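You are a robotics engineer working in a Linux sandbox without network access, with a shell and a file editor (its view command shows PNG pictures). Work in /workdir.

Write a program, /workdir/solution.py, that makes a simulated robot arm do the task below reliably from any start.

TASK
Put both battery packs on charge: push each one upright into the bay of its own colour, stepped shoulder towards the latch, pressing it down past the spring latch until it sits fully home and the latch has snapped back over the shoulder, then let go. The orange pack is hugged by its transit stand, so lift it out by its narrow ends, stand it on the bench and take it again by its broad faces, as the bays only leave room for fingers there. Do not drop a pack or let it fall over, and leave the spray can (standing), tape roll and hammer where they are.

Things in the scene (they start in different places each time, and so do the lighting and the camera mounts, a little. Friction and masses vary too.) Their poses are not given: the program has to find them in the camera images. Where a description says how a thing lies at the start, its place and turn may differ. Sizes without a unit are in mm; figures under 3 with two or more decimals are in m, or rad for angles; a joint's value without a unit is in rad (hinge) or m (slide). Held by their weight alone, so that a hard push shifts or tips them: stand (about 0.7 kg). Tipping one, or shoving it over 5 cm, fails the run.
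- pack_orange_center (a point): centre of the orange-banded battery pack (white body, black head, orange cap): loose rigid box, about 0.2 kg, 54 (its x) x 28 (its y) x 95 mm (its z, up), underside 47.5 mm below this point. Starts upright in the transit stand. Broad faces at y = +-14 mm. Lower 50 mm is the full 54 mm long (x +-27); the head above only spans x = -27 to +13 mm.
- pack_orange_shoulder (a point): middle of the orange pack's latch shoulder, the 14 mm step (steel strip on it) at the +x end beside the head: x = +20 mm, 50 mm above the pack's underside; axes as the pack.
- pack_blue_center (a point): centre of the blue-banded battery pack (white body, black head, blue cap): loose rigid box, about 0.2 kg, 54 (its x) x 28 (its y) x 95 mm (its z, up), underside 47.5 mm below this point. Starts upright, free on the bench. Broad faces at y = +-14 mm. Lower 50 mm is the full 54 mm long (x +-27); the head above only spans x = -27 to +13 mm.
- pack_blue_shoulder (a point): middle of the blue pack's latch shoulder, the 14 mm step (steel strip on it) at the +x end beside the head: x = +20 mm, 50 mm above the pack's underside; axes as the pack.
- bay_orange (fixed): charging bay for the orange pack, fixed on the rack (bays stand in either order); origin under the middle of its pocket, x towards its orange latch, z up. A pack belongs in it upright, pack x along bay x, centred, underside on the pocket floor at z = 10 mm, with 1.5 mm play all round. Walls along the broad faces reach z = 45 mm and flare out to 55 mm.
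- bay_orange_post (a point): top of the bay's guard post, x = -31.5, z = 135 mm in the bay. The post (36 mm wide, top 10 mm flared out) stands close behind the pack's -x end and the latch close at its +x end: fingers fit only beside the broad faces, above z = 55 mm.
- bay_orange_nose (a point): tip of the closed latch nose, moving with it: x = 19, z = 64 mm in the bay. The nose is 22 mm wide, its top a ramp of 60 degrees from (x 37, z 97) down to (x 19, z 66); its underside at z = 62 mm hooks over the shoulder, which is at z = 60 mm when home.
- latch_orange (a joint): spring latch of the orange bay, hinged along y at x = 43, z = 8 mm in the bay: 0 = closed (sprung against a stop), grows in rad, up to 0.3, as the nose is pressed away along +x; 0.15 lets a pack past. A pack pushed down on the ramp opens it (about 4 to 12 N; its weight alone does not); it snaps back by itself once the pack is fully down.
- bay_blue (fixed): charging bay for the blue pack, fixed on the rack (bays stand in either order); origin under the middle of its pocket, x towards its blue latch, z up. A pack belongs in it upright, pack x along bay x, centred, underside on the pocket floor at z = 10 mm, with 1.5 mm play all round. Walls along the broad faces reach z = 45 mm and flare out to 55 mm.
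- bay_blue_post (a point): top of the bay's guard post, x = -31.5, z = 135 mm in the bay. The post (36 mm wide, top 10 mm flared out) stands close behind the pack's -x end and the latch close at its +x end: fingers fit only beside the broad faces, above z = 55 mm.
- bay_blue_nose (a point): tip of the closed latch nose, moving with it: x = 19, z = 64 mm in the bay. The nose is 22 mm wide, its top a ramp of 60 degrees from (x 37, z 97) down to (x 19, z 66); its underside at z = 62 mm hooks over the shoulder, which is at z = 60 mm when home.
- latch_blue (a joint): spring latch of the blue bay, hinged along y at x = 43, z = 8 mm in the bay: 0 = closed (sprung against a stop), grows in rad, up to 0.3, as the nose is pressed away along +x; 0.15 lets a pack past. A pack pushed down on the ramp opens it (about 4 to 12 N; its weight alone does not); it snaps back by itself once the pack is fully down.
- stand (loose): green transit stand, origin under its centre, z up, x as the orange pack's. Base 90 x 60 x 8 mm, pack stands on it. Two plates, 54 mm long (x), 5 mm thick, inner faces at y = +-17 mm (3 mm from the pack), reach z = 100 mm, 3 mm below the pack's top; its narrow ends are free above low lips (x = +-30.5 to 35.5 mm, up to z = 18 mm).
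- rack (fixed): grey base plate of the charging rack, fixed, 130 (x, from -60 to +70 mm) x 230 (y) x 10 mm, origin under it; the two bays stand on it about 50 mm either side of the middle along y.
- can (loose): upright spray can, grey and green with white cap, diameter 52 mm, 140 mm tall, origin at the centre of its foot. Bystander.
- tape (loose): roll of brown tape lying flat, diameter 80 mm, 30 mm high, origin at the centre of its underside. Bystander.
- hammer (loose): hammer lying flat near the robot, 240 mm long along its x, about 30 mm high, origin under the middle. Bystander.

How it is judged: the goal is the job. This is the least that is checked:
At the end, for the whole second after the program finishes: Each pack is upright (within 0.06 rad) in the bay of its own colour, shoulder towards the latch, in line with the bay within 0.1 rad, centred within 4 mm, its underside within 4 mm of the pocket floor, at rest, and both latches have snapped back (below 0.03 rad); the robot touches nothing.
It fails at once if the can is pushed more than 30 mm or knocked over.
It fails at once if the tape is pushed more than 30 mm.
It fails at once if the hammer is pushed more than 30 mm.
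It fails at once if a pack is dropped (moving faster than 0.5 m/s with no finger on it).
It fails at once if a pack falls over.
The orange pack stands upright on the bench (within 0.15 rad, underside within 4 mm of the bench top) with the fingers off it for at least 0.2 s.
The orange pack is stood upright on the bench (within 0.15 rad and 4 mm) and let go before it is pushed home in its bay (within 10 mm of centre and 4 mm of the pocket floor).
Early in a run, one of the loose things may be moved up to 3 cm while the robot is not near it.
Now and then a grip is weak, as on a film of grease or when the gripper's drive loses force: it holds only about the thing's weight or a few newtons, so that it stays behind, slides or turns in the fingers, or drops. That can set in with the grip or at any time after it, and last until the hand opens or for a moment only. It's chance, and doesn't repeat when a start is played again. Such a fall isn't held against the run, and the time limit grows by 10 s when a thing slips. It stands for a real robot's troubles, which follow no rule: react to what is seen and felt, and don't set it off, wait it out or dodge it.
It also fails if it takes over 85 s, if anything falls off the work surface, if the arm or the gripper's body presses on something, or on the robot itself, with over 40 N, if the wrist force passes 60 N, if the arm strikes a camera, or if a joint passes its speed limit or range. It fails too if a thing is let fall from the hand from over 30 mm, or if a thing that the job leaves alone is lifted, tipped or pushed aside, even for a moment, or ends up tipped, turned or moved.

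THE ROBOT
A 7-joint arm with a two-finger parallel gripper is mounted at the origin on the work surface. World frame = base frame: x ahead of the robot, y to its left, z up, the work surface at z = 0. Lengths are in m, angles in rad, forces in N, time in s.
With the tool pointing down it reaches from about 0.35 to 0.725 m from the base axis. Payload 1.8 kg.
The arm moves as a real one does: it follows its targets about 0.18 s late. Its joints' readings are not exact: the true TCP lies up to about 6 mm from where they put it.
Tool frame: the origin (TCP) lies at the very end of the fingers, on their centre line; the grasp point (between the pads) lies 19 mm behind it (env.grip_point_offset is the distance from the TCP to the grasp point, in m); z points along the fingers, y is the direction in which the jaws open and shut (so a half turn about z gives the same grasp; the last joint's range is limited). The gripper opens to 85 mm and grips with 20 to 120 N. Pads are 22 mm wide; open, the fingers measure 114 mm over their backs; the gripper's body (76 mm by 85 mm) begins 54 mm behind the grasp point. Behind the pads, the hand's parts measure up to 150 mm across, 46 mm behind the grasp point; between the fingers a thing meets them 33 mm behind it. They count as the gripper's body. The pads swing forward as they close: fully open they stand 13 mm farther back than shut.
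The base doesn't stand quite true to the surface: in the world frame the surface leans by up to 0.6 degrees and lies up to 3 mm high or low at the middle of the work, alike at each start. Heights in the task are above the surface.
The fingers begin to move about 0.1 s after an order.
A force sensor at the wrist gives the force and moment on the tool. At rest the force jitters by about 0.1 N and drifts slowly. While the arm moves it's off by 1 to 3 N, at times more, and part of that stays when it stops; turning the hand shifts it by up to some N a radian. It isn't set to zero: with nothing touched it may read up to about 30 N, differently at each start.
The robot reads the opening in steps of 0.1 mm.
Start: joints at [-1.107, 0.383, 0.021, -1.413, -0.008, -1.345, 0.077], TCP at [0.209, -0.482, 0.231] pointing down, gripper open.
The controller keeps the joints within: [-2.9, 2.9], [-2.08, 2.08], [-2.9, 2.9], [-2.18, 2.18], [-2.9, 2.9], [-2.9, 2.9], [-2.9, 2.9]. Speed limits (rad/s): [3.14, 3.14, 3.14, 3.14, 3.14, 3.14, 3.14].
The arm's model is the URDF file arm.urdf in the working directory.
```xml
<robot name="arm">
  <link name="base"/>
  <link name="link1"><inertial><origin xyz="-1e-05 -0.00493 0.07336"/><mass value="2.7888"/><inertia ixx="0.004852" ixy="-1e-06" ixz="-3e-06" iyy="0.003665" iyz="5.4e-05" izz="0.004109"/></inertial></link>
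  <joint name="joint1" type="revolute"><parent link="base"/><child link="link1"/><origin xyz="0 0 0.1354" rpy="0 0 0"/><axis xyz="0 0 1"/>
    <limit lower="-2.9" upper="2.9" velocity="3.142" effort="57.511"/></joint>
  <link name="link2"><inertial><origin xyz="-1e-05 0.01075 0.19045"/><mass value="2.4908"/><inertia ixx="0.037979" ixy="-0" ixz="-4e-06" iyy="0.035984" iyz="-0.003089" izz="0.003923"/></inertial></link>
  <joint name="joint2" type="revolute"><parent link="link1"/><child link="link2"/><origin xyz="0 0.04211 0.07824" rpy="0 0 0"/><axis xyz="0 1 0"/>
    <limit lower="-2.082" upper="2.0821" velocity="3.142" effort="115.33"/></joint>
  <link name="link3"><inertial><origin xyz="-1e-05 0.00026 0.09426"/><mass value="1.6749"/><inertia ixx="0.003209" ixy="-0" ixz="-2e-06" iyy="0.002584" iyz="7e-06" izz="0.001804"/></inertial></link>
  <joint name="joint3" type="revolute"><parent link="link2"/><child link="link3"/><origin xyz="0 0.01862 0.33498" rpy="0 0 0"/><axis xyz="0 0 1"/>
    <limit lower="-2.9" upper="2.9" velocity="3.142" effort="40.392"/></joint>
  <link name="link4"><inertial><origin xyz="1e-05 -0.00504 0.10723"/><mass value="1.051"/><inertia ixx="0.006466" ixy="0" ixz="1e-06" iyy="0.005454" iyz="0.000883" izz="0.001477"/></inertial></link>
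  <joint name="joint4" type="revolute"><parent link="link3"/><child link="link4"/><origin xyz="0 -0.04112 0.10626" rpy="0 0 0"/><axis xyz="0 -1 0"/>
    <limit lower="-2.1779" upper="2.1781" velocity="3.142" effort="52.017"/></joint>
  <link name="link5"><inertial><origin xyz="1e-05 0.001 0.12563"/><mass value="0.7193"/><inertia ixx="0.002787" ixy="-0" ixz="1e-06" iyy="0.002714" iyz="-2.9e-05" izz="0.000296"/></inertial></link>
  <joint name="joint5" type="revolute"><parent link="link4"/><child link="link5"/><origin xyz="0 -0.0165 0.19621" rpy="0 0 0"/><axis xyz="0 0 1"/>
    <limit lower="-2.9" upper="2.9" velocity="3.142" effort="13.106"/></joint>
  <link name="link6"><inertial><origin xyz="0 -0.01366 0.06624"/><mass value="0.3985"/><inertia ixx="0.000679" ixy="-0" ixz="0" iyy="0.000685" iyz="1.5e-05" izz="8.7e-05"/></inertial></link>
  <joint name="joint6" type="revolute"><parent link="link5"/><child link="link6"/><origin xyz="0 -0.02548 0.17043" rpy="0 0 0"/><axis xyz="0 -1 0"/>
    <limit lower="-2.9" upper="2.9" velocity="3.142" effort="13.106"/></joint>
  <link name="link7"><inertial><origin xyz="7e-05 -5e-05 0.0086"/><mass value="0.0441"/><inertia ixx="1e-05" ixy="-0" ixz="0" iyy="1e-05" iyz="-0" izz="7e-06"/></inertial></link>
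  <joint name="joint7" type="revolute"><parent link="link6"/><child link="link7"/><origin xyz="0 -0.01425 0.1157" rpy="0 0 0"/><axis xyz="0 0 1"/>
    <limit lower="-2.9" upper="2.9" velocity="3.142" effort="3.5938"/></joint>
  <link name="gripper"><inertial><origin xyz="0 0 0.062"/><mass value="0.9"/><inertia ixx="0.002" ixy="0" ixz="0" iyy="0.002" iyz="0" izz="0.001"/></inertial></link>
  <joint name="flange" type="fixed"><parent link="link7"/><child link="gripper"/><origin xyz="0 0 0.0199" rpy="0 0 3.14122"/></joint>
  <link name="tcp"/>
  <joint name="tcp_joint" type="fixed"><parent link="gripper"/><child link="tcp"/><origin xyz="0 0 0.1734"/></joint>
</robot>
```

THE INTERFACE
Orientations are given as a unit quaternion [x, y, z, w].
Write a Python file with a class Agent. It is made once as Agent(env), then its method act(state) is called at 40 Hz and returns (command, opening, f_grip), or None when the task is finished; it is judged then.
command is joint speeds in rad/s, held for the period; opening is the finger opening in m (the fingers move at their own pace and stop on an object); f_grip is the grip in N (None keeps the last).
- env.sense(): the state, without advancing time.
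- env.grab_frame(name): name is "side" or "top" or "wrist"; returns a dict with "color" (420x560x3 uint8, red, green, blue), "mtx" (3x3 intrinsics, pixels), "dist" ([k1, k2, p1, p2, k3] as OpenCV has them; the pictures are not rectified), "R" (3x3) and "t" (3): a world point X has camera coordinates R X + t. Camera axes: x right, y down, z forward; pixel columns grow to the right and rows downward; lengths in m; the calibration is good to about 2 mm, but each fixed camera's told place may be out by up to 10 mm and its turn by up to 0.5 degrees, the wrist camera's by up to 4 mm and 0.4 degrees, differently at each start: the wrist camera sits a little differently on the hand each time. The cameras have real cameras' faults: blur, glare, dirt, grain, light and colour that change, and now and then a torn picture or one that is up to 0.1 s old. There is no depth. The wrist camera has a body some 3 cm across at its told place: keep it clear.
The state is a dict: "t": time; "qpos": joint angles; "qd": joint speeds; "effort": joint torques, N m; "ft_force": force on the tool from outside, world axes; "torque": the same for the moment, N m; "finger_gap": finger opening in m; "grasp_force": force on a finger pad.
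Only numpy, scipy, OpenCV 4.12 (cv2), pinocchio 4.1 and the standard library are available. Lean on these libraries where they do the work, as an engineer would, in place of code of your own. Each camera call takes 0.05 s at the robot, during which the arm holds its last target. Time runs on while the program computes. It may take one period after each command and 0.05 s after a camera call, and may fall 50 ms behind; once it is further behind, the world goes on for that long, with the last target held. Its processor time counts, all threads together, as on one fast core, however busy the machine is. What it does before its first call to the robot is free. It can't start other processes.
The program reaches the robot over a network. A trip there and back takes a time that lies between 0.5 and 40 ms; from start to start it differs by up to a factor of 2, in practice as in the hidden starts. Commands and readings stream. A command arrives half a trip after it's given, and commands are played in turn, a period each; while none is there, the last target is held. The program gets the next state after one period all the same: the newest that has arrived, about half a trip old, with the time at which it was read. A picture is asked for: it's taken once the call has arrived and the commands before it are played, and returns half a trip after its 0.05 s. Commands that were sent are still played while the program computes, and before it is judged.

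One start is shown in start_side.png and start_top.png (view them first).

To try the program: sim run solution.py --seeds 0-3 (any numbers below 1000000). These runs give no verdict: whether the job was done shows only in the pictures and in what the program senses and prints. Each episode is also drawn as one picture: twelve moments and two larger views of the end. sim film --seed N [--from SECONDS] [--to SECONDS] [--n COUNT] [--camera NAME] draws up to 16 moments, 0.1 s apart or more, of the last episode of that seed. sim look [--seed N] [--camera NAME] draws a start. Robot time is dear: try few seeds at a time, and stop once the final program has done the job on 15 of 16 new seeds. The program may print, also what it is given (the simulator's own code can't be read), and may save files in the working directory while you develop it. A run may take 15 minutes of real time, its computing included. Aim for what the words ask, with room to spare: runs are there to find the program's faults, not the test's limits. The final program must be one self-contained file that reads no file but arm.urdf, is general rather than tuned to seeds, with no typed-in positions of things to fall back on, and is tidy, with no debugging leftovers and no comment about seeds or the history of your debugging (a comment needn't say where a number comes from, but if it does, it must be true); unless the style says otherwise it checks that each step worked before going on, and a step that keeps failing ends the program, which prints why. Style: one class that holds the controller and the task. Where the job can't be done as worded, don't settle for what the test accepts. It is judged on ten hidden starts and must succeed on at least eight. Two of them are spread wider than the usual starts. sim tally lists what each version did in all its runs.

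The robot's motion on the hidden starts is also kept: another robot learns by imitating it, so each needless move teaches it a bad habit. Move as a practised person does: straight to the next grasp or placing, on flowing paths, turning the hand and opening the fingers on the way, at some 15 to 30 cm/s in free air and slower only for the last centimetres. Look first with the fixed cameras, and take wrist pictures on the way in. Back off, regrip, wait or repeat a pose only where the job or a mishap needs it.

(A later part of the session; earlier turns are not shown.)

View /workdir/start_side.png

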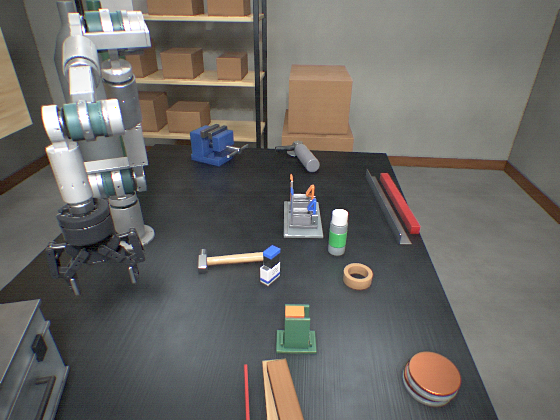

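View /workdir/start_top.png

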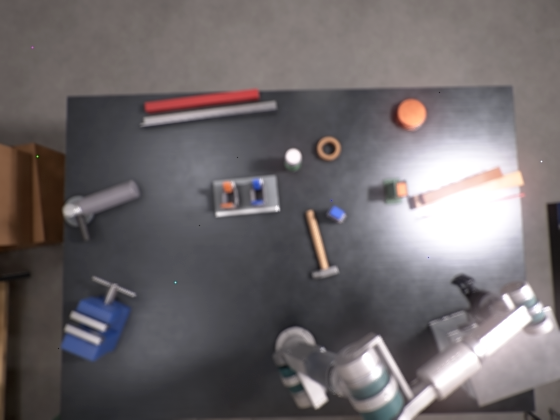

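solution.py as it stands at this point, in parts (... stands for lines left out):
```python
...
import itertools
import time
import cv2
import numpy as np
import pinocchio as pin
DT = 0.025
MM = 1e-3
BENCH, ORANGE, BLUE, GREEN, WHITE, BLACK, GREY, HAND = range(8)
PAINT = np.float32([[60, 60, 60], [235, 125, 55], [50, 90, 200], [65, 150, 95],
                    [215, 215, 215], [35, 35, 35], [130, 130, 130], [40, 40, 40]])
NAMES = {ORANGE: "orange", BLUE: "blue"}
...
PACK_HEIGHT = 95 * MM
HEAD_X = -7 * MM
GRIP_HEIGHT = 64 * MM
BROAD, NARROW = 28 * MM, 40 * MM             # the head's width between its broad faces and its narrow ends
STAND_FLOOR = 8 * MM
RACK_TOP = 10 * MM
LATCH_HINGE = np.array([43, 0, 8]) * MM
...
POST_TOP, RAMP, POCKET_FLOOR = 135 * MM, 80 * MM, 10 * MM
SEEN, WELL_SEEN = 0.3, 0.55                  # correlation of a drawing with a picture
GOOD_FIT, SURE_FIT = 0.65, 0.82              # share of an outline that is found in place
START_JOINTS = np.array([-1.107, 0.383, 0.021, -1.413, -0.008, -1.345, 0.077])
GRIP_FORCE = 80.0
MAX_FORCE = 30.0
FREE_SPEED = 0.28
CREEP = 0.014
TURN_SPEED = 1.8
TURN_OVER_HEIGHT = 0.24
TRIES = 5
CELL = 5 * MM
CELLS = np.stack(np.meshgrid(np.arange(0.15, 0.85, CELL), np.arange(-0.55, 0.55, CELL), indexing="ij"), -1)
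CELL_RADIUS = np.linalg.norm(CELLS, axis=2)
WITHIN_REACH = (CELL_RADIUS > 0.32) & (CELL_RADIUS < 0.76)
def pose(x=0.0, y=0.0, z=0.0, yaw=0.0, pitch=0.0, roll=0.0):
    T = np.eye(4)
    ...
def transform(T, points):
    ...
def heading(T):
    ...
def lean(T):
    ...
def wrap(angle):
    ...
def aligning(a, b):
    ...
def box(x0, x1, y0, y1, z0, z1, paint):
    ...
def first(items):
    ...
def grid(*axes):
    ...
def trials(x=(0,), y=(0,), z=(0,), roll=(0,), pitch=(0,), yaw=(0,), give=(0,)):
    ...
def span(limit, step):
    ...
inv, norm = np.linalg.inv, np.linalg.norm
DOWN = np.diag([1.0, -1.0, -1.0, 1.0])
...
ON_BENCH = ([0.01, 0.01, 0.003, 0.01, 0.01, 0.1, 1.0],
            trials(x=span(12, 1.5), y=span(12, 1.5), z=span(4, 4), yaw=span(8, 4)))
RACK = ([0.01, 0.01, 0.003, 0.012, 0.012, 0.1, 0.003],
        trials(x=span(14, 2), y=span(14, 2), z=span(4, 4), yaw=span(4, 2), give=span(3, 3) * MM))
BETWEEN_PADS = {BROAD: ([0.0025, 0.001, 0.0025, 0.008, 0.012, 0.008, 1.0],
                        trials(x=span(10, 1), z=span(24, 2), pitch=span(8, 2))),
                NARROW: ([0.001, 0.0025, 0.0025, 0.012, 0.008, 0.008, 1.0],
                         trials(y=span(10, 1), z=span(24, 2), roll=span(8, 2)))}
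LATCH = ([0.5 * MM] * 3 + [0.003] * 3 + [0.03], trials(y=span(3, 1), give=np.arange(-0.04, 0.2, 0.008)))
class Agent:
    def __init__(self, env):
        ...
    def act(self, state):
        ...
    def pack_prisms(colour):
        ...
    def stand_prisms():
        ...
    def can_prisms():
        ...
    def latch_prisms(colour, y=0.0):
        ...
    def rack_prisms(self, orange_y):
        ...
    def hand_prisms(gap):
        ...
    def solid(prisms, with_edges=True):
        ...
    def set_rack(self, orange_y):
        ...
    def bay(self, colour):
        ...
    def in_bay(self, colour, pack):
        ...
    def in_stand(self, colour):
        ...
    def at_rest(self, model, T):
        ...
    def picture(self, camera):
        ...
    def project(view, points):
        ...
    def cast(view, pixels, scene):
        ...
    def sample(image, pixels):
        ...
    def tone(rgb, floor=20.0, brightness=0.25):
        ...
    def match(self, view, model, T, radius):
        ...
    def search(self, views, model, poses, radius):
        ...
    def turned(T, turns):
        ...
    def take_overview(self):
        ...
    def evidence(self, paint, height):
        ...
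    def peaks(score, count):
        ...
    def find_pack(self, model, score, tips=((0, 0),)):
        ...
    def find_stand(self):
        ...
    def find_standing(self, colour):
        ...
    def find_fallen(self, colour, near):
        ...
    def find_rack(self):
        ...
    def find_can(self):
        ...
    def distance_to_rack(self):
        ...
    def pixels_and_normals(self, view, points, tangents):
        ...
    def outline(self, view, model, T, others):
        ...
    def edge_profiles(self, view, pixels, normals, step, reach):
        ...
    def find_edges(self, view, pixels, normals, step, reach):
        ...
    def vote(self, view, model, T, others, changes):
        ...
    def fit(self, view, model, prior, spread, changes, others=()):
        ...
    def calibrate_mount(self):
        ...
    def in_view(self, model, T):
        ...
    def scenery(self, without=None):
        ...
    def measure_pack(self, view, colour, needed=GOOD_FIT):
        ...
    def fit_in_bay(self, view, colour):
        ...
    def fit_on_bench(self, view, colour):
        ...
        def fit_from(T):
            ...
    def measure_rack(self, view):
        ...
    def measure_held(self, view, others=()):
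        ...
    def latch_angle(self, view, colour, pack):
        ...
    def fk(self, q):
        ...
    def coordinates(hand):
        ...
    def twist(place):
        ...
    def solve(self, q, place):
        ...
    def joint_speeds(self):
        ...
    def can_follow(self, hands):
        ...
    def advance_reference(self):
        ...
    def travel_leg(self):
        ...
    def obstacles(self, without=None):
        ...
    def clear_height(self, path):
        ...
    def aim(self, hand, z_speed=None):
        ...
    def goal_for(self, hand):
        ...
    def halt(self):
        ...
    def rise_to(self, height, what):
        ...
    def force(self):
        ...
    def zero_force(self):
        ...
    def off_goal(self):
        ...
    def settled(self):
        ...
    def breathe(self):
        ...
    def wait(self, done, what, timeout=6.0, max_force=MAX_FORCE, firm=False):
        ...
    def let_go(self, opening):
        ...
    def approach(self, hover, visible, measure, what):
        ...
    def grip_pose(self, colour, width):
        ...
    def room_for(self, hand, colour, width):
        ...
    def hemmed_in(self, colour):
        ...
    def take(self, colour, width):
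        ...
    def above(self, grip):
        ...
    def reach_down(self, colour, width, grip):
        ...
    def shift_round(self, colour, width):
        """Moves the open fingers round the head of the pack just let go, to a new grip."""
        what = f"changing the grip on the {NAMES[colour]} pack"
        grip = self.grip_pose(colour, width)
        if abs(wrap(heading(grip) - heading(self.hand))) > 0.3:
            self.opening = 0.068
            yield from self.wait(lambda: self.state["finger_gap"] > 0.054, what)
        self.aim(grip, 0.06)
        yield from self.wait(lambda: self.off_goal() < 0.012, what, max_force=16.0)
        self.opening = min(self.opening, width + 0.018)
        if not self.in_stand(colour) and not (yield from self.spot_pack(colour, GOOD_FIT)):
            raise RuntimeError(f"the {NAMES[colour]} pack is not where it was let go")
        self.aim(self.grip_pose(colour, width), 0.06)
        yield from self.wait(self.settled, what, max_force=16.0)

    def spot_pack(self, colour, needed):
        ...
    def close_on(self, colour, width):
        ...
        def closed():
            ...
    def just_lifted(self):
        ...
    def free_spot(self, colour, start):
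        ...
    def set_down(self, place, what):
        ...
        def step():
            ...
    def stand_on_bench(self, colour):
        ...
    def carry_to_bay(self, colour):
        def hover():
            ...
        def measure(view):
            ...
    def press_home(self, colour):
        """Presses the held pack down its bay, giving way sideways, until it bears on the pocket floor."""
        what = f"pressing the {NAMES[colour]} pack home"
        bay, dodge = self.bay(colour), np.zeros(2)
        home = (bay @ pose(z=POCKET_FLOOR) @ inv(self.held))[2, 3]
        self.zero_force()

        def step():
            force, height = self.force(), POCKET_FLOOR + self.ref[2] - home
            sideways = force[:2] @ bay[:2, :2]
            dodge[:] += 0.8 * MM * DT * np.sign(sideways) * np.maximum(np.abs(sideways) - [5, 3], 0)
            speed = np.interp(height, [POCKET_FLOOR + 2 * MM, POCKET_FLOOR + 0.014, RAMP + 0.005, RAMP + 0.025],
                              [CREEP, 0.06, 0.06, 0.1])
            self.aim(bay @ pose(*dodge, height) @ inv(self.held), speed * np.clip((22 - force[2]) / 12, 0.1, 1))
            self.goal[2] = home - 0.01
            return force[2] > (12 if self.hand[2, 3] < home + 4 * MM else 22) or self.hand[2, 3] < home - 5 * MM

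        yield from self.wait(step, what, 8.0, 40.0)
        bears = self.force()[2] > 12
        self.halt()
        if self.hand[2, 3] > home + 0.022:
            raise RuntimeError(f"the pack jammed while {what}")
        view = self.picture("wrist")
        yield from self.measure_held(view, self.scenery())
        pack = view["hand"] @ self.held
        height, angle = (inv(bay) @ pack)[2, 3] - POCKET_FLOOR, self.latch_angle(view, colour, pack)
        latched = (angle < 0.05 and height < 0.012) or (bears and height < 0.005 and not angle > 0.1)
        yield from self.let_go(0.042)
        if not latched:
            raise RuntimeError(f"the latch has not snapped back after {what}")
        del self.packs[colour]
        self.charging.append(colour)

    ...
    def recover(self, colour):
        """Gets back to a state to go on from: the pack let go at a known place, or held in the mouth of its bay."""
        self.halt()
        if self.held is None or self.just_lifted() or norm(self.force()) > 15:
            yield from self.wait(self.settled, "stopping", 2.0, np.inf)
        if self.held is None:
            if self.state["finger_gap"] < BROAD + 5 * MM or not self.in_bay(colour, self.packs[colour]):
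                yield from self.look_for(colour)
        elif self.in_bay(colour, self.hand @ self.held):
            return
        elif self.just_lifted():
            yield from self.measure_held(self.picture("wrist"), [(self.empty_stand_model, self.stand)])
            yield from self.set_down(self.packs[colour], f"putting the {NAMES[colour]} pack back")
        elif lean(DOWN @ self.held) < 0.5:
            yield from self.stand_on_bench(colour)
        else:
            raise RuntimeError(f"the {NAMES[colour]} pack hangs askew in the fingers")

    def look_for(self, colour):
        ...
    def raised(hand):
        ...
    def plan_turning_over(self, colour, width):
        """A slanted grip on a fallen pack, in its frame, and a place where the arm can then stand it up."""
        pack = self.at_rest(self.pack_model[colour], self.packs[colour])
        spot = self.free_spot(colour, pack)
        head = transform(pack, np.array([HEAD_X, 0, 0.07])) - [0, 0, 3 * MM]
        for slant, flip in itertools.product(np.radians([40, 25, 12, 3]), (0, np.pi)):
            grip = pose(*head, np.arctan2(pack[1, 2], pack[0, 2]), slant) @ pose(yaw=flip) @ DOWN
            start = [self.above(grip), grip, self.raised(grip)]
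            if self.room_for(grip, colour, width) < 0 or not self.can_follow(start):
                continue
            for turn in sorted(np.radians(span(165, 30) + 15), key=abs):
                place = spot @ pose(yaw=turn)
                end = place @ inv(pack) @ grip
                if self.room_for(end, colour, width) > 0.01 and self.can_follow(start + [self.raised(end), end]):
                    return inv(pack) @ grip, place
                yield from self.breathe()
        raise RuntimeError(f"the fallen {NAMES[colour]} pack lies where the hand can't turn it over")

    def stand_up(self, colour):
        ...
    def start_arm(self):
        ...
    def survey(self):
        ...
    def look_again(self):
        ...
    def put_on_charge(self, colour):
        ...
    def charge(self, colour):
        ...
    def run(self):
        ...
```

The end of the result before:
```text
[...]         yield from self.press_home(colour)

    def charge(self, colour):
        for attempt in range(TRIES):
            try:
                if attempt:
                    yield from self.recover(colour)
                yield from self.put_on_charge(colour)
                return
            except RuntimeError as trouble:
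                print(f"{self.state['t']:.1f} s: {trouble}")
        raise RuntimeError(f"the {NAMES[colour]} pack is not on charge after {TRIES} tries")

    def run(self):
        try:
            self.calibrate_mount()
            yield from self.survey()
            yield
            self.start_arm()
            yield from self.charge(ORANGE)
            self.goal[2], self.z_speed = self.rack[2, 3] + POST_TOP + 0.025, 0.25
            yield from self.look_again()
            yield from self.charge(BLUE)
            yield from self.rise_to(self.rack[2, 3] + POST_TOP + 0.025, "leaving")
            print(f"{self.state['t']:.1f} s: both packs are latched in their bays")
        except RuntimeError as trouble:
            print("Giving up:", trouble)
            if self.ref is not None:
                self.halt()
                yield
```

```bash
cd /workdir; python3 - <<'E'
s=open('solution.py').read()
def rep(a,b):
    global s
    assert s.count(a)==1,(s.count(a),a)
    s=s.replace(a,b)
rep('''        yield from self.measure_held(view, self.scenery())
        pack = view''','''        seen = (yield from self.measure_held(view, self.scenery())) is not None
        pack = view''')
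rep("(bears and height < 0.005 and not angle > 0.1)","(bears and seen and height < 0.005 and not angle > 0.1)")
rep('''            if self.state["finger_gap"] < BROAD + 5 * MM or not self.in_bay(colour, self.packs[colour]):
                yield from self.look_for(colour)
''','''            left_in_bay = self.state["finger_gap"] > BROAD + 5 * MM and self.in_bay(colour, self.packs[colour])
            if not (left_in_bay and (yield from self.spot_pack(colour, GOOD_FIT))):
                yield from self.look_for(colour)
''')
rep("np.radians(span(165, 30) + 15)","np.radians(np.arange(-150, 181, 30))")
rep('''        if not self.in_stand(colour) and not (yield''','''        # A pack put back in the stand is held in place by it, and mostly hidden.
        if not self.in_stand(colour) and not (yield''')
open('solution.py','w').write(s)
E
python3 -m pyflakes solution.py; md5sum solution.py; sim run solution.py --seeds 100-103
cat > dev/ends.py <<'E'
import sys,glob,cv2,numpy as np
ims=[]
for s in sys.argv[1:]:
    f=max(glob.glob(f'/workdir/pics/film_*_{s}.png'),key=lambda p:int(p.split('_')[1]));im=cv2.imread(f)
    a=cv2.resize(im[:225,:300],(400,300));b=cv2.resize(im[450:675,900:],(400,300));w=cv2.resize(im[765:1015,130:470],(408,300),interpolation=cv2.INTER_CUBIC);t=cv2.resize(im[675:,600:],(400,300))
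    r=np.hstack([a,b,w,t]);cv2.putText(r,s,(5,290),0,1,(0,255,255),2);ims.append(r)
cv2.imwrite('/workdir/dev/w.png',np.vstack(ims))
E
python3 dev/ends.py 100 101 102 103; sim tally | tail -2
```

View /workdir/dev/w.png

```text
cd605be043bd224341bfc3bc06803842  solution.py
seed 100: ran (27.71 s, 0.06 s of it while the program computed)
  peaks (forces smoothed over 0.04 s; joint_speed as a share of its limit): {'wrist_N': 21.45, 'joint_speed': 0.74}
  printed:
    26.4 s: both packs are latched in their bays
seed 101: ran (25.2 s, 0.07 s of it while the program computed)
  peaks (forces smoothed over 0.04 s; joint_speed as a share of its limit): {'wrist_N': 19.7, 'joint_speed': 0.71}
  printed:
    23.9 s: both packs are latched in their bays
seed 102: ran (28.55 s, 0.06 s of it while the program computed)
  peaks (forces smoothed over 0.04 s; joint_speed as a share of its limit): {'wrist_N': 21.11, 'joint_speed': 0.77}
  printed:
    27.2 s: both packs are latched in their bays
seed 103: ran (27.52 s)
  peaks (forces smoothed over 0.04 s; joint_speed as a share of its limit): {'wrist_N': 19.14, 'joint_speed': 0.59}
  printed:
    26.2 s: both packs are latched in their bays
seed 100 drawn, picture: /workdir/pics/film_45_100.png
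seed 101 drawn, picture: /workdir/pics/film_45_101.png
seed 102 drawn, picture: /workdir/pics/film_45_102.png
seed 103 drawn, picture: /workdir/pics/film_45_103.png
4 run
version 12, dev/staged.py: 1 runs, on seeds 16; peak wrist force 17 N, highest fall 0 mm, largest shift of a thing to be left alone 3 mm
version 13, solution.py as it stands: 4 runs, on seeds 100-103; peak wrist force 21 N, highest fall 0 mm, largest shift of a thing to be left alone 2 mm
```

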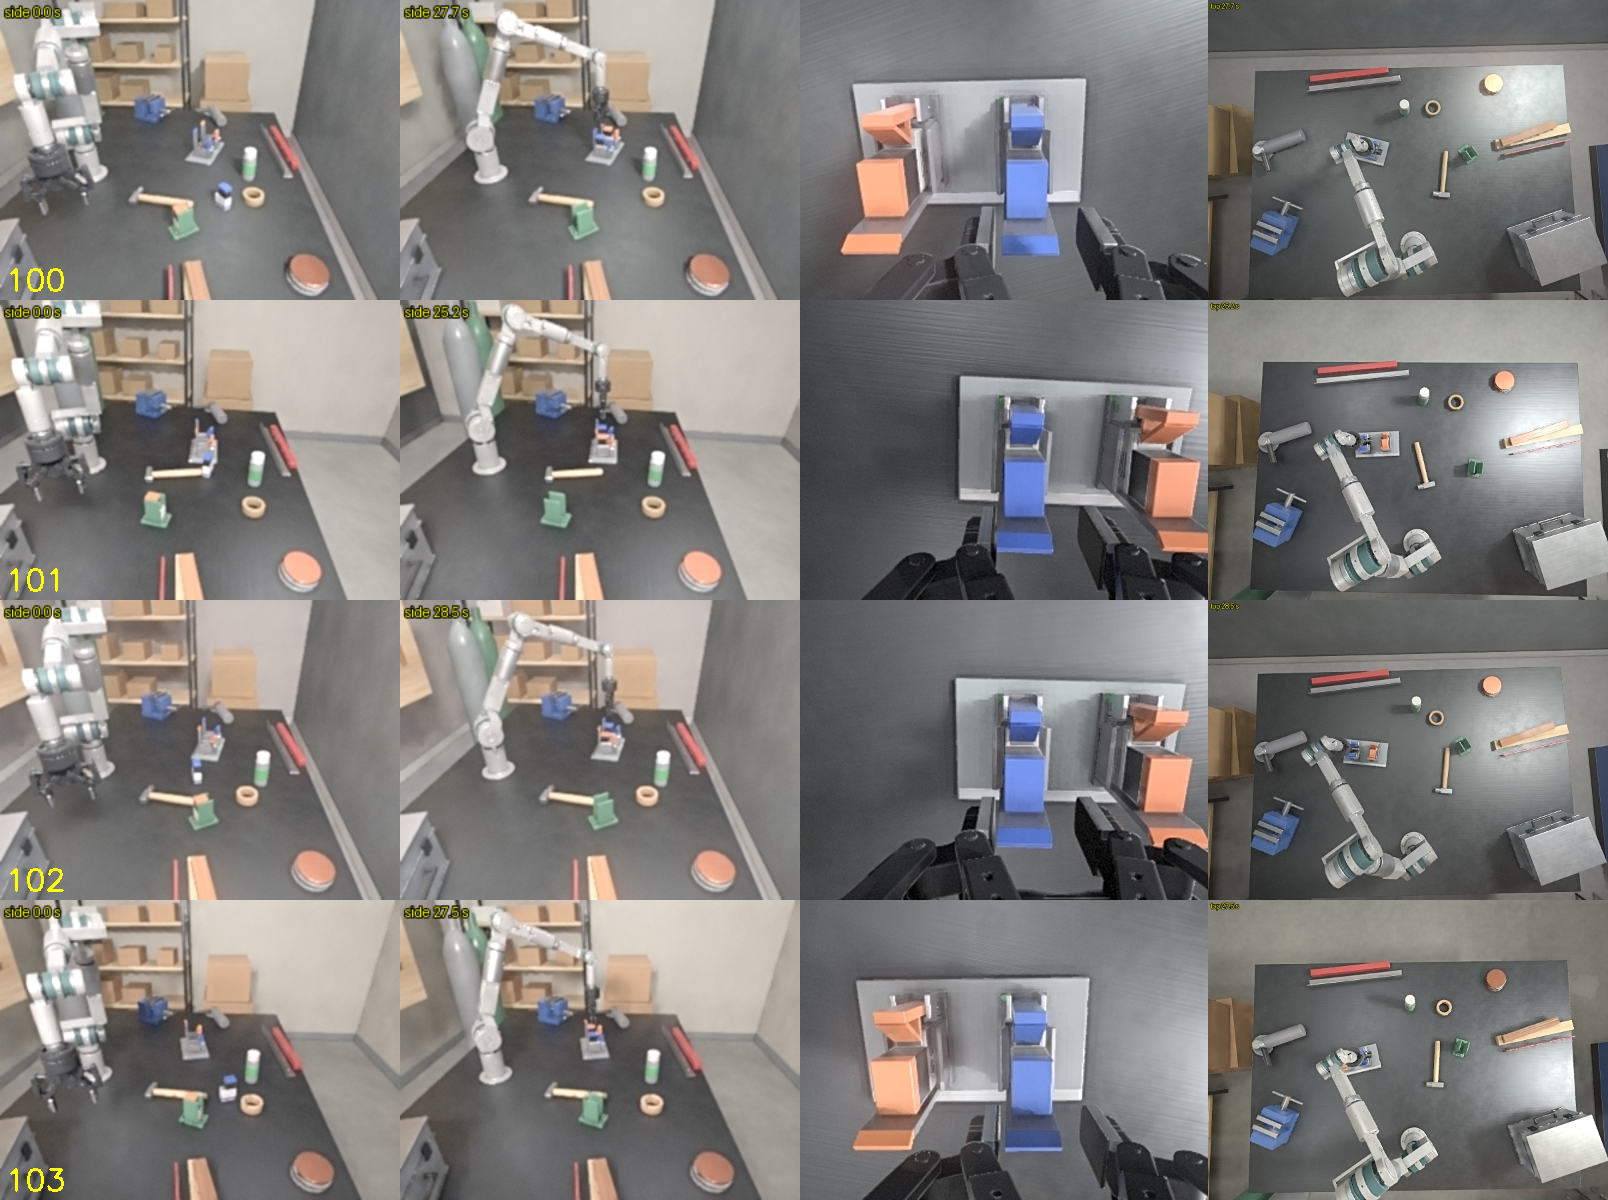

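```bash
cd /workdir; sim run solution.py --seeds 104-109 | grep -v drawn; python3 dev/ends.py 104 105 106 107 108 109; sim tally | tail -1
```

View /workdir/dev/w.png

```text
seed 104: ran (28.46 s, 0.07 s of it while the program computed)
  peaks (forces smoothed over 0.04 s; joint_speed as a share of its limit): {'wrist_N': 18.97, 'joint_speed': 0.77}
  printed:
    27.1 s: both packs are latched in their bays
seed 105: ran (26.6 s, 0.06 s of it while the program computed)
  peaks (forces smoothed over 0.04 s; joint_speed as a share of its limit): {'wrist_N': 18.59, 'joint_speed': 0.59}
  printed:
    25.3 s: both packs are latched in their bays
seed 106: ran (31.22 s)
  peaks (forces smoothed over 0.04 s; joint_speed as a share of its limit): {'wrist_N': 17.51, 'joint_speed': 0.59}
  printed:
    29.9 s: both packs are latched in their bays
seed 107: ran (26.85 s, 0.06 s of it while the program computed)
  peaks (forces smoothed over 0.04 s; joint_speed as a share of its limit): {'wrist_N': 20.03, 'joint_speed': 0.68}
  printed:
    25.5 s: both packs are latched in their bays
seed 108: ran (26.55 s, 0.08 s of it while the program computed)
  peaks (forces smoothed over 0.04 s; joint_speed as a share of its limit): {'wrist_N': 19.21, 'joint_speed': 0.76}
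  printed:
    25.2 s: both packs are latched in their bays
seed 109: ran (26.26 s, 0.05 s of it while the program computed)
  peaks (forces smoothed over 0.04 s; joint_speed as a share of its limit): {'wrist_N': 16.56, 'joint_speed': 0.59}
  printed:
    24.9 s: both packs are latched in their bays
6 run
version 13, solution.py as it stands: 10 runs, on seeds 100-109; peak wrist force 21 N, highest fall 0 mm, largest shift of a thing to be left alone 2 mm
```

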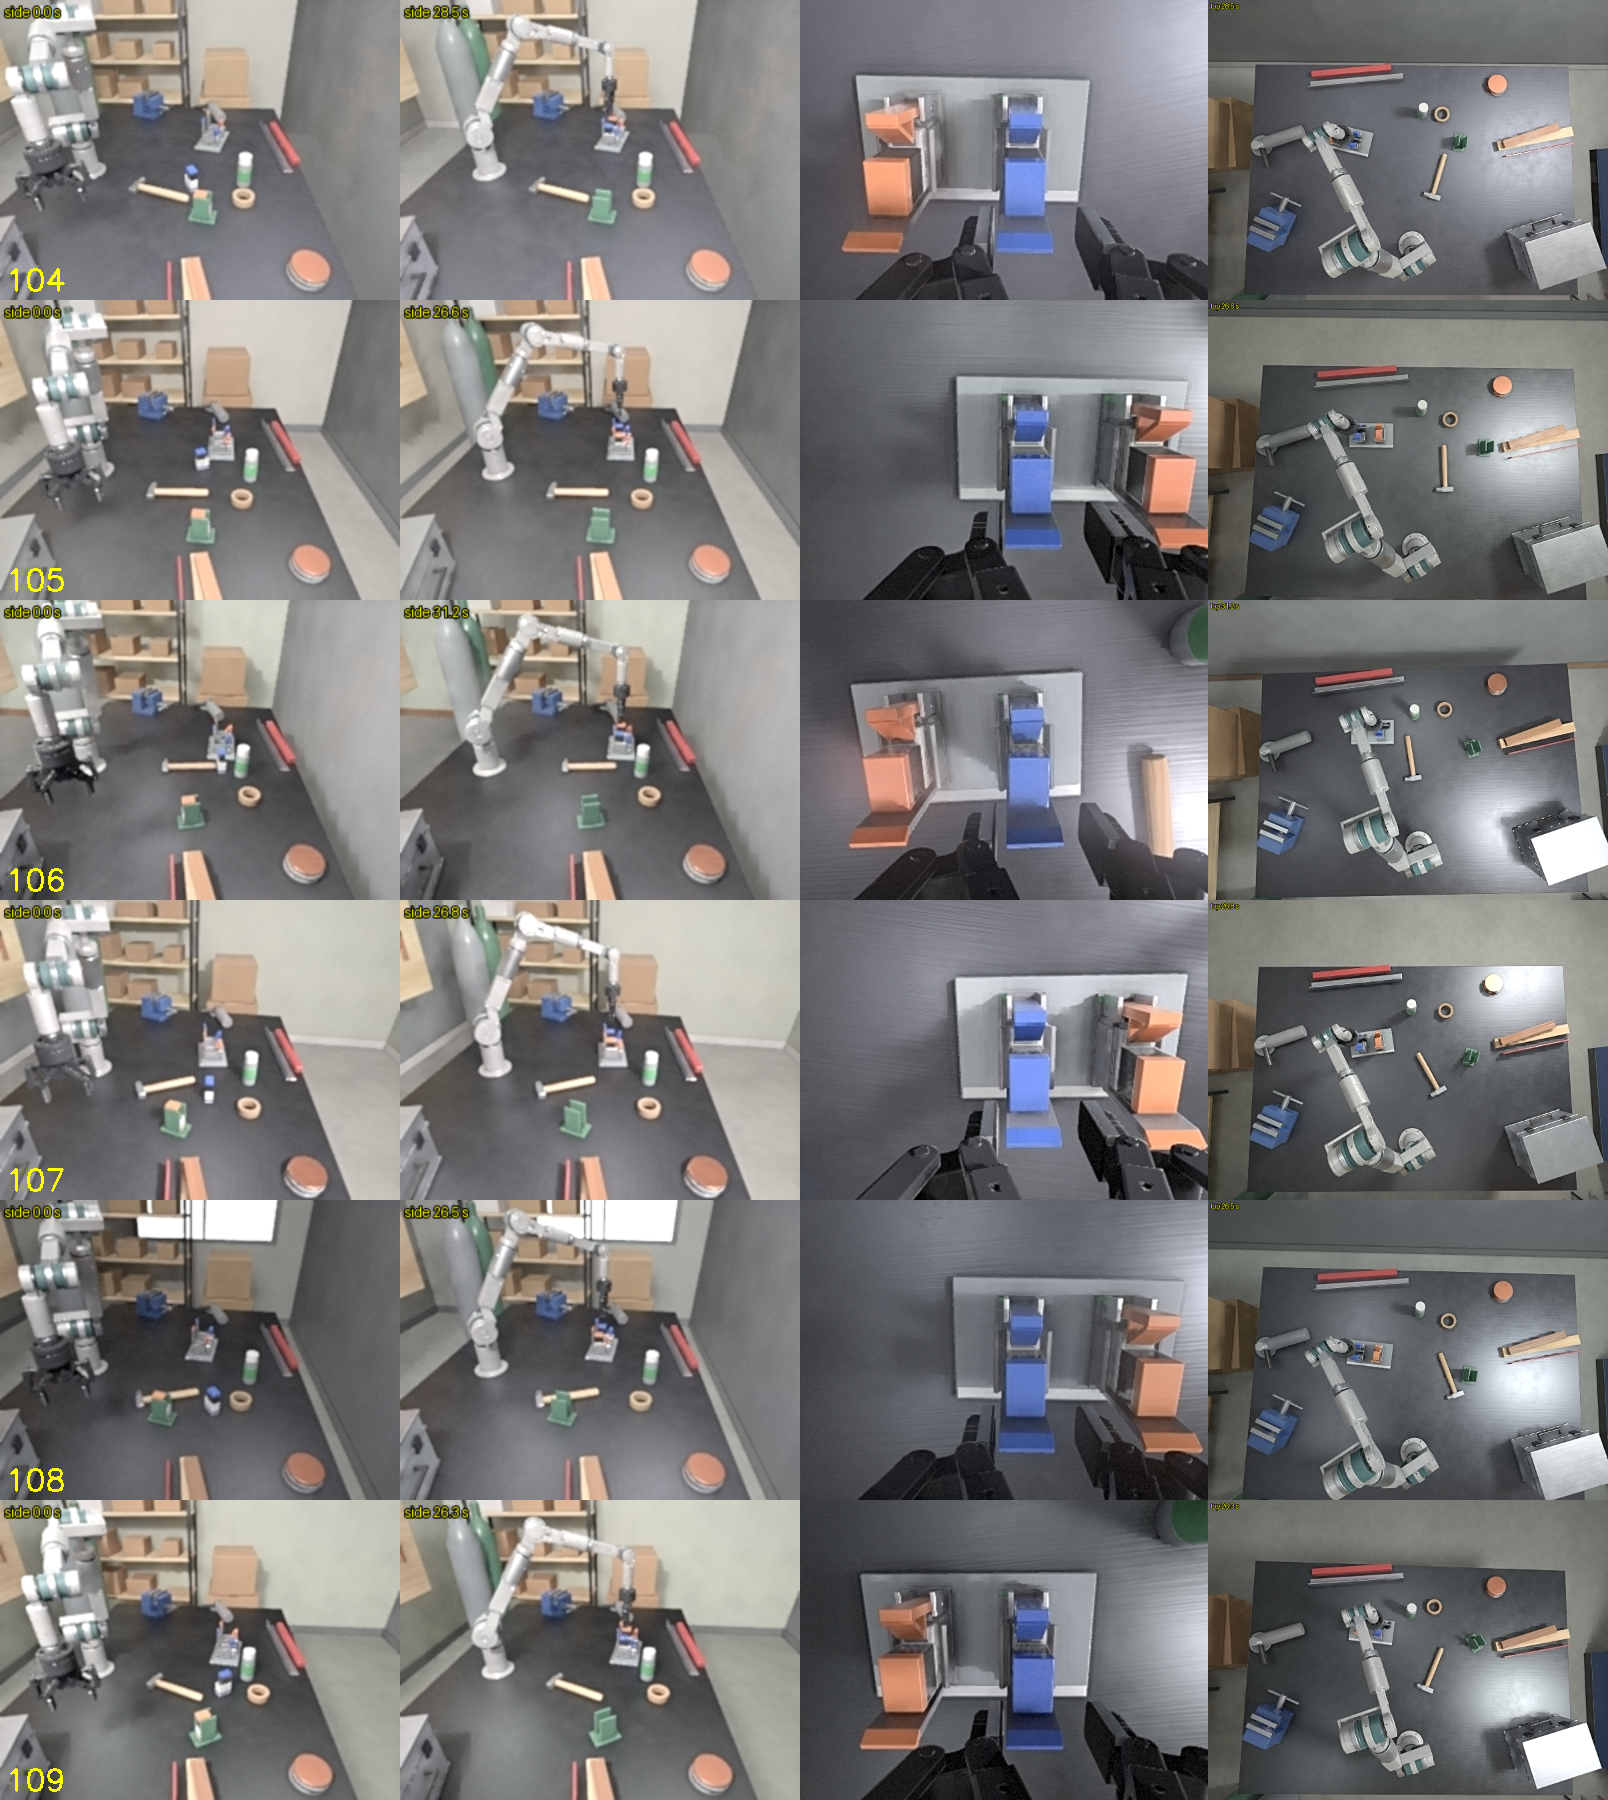

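```bash
cd /workdir; sim run solution.py --seeds 110-115 | grep -v drawn; python3 dev/ends.py 110 111 112 113 114 115; sim tally; md5sum solution.py
```

View /workdir/dev/w.png

```text
seed 110: ran (32.92 s, 0.09 s of it while the program computed)
  peaks (forces smoothed over 0.04 s; joint_speed as a share of its limit): {'wrist_N': 18.28, 'joint_speed': 0.65}
  printed:
    31.6 s: both packs are latched in their bays
seed 111: ran (25.53 s, 0.07 s of it while the program computed)
  peaks (forces smoothed over 0.04 s; joint_speed as a share of its limit): {'wrist_N': 19.84, 'joint_speed': 0.59}
  printed:
    24.2 s: both packs are latched in their bays
seed 112: ran (26.67 s, 0.09 s of it while the program computed)
  peaks (forces smoothed over 0.04 s; joint_speed as a share of its limit): {'wrist_N': 20.74, 'joint_speed': 0.59}
  printed:
    25.4 s: both packs are latched in their bays
seed 113: ran (26.26 s, 0.05 s of it while the program computed)
  peaks (forces smoothed over 0.04 s; joint_speed as a share of its limit): {'wrist_N': 20.18, 'joint_speed': 0.59}
  printed:
    24.9 s: both packs are latched in their bays
seed 114: ran (25.82 s)
  peaks (forces smoothed over 0.04 s; joint_speed as a share of its limit): {'wrist_N': 18.83, 'joint_speed': 0.59}
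  printed:
    24.5 s: both packs are latched in their bays
seed 115: ran (26.04 s, 0.06 s of it while the program computed)
  peaks (forces smoothed over 0.04 s; joint_speed as a share of its limit): {'wrist_N': 18.55, 'joint_speed': 0.59}
  printed:
    24.7 s: both packs are latched in their bays
6 run
versions 1-1: 2 runs
version 2, dev/probe0.py: 16 runs, on seeds 2-17; peak wrist force 0 N, highest fall 0 mm, largest shift of a thing to be left alone 0 mm
version 3, dev/fly.py: 1 runs, on seeds 5; peak wrist force 2 N, highest fall 0 mm, largest shift of a thing to be left alone 0 mm
version 4, dev/logged.py: 1 runs, on seeds 5; peak wrist force 12 N, highest fall 0 mm, largest shift of a thing to be left alone 3 mm
version 5, dev/logged.py: 1 runs, on seeds 5; peak wrist force 19 N, highest fall 0 mm, largest shift of a thing to be left alone 1 mm
version 6, dev/logged.py: 4 runs, on seeds 0-3; peak wrist force 34 N, highest fall 4 mm, largest shift of a thing to be left alone 2 mm
version 7, dev/logged.py: 4 runs, on seeds 0-2,4; peak wrist force 22 N, highest fall 0 mm, largest shift of a thing to be left alone 2 mm
version 8, dev/logged.py: 8 runs, on seeds 6-13; peak wrist force 19 N, highest fall 0 mm, largest shift of a thing to be left alone 4 mm
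version 9, dev/staged.py: 1 runs, on seeds 14; peak wrist force 30 N, highest fall 0 mm, largest shift of a thing to be left alone 1 mm
version 10, dev/staged.py: 1 runs, on seeds 14; peak wrist force 23 N, highest fall 18 mm, largest shift of a thing to be left alone 1 mm
version 11, dev/staged.py: 1 runs, on seeds 15; peak wrist force 20 N, highest fall 17 mm, largest shift of a thing to be left alone 1 mm
version 12, dev/staged.py: 1 runs, on seeds 16; peak wrist force 17 N, highest fall 0 mm, largest shift of a thing to be left alone 3 mm
version 13, solution.py as it stands: 16 runs, on seeds 100-115; peak wrist force 21 N, highest fall 0 mm, largest shift of a thing to be left alone 2 mm
cd605be043bd224341bfc3bc06803842  solution.py
```

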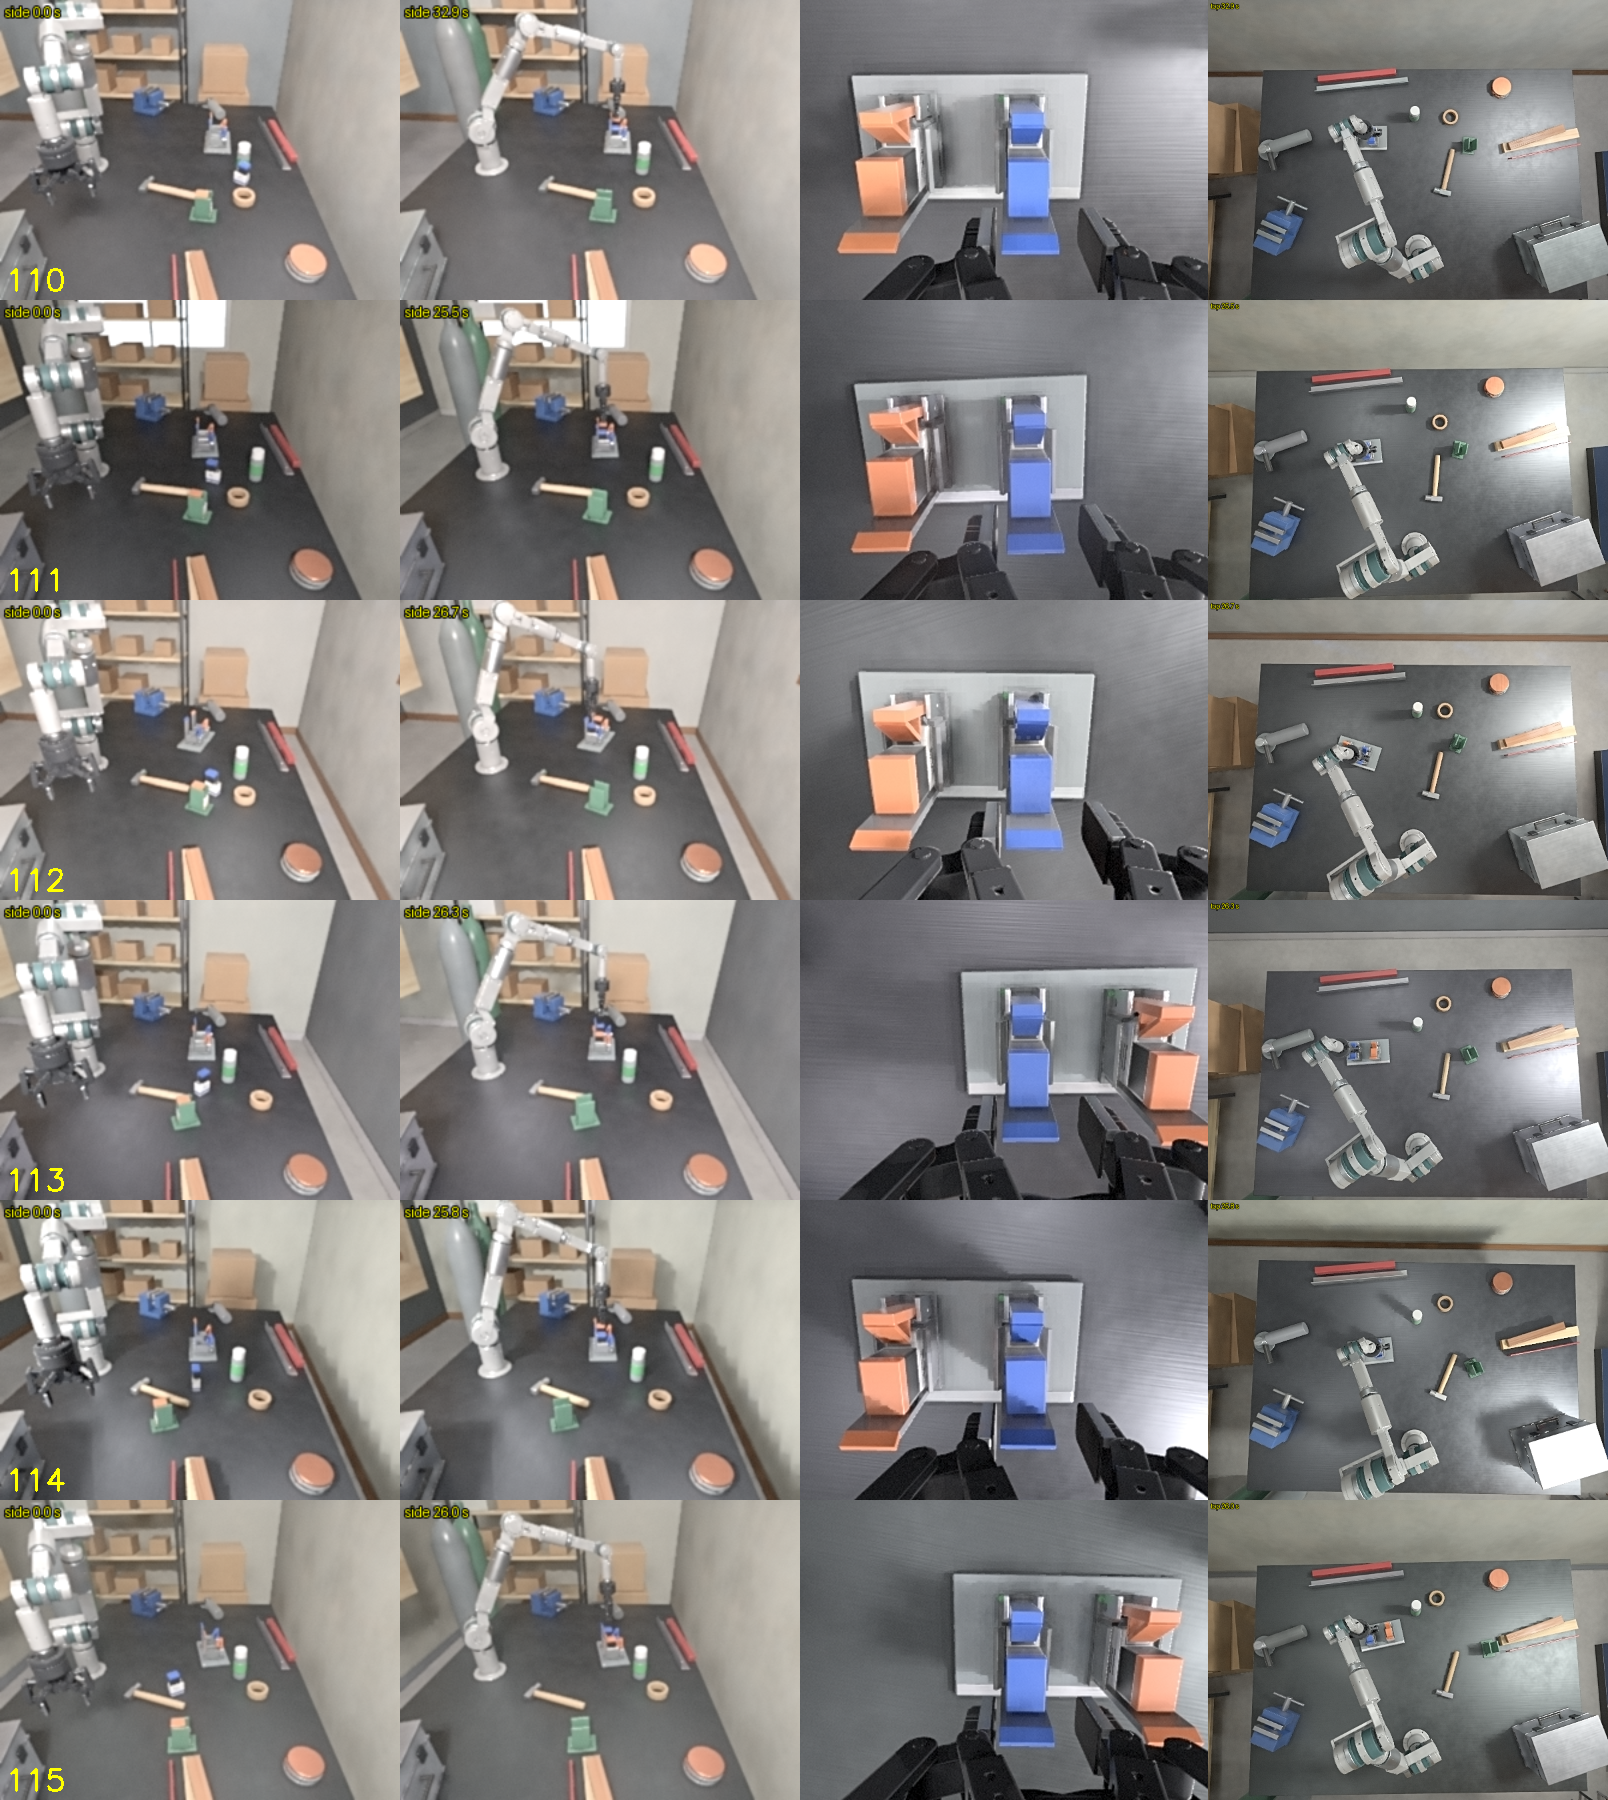

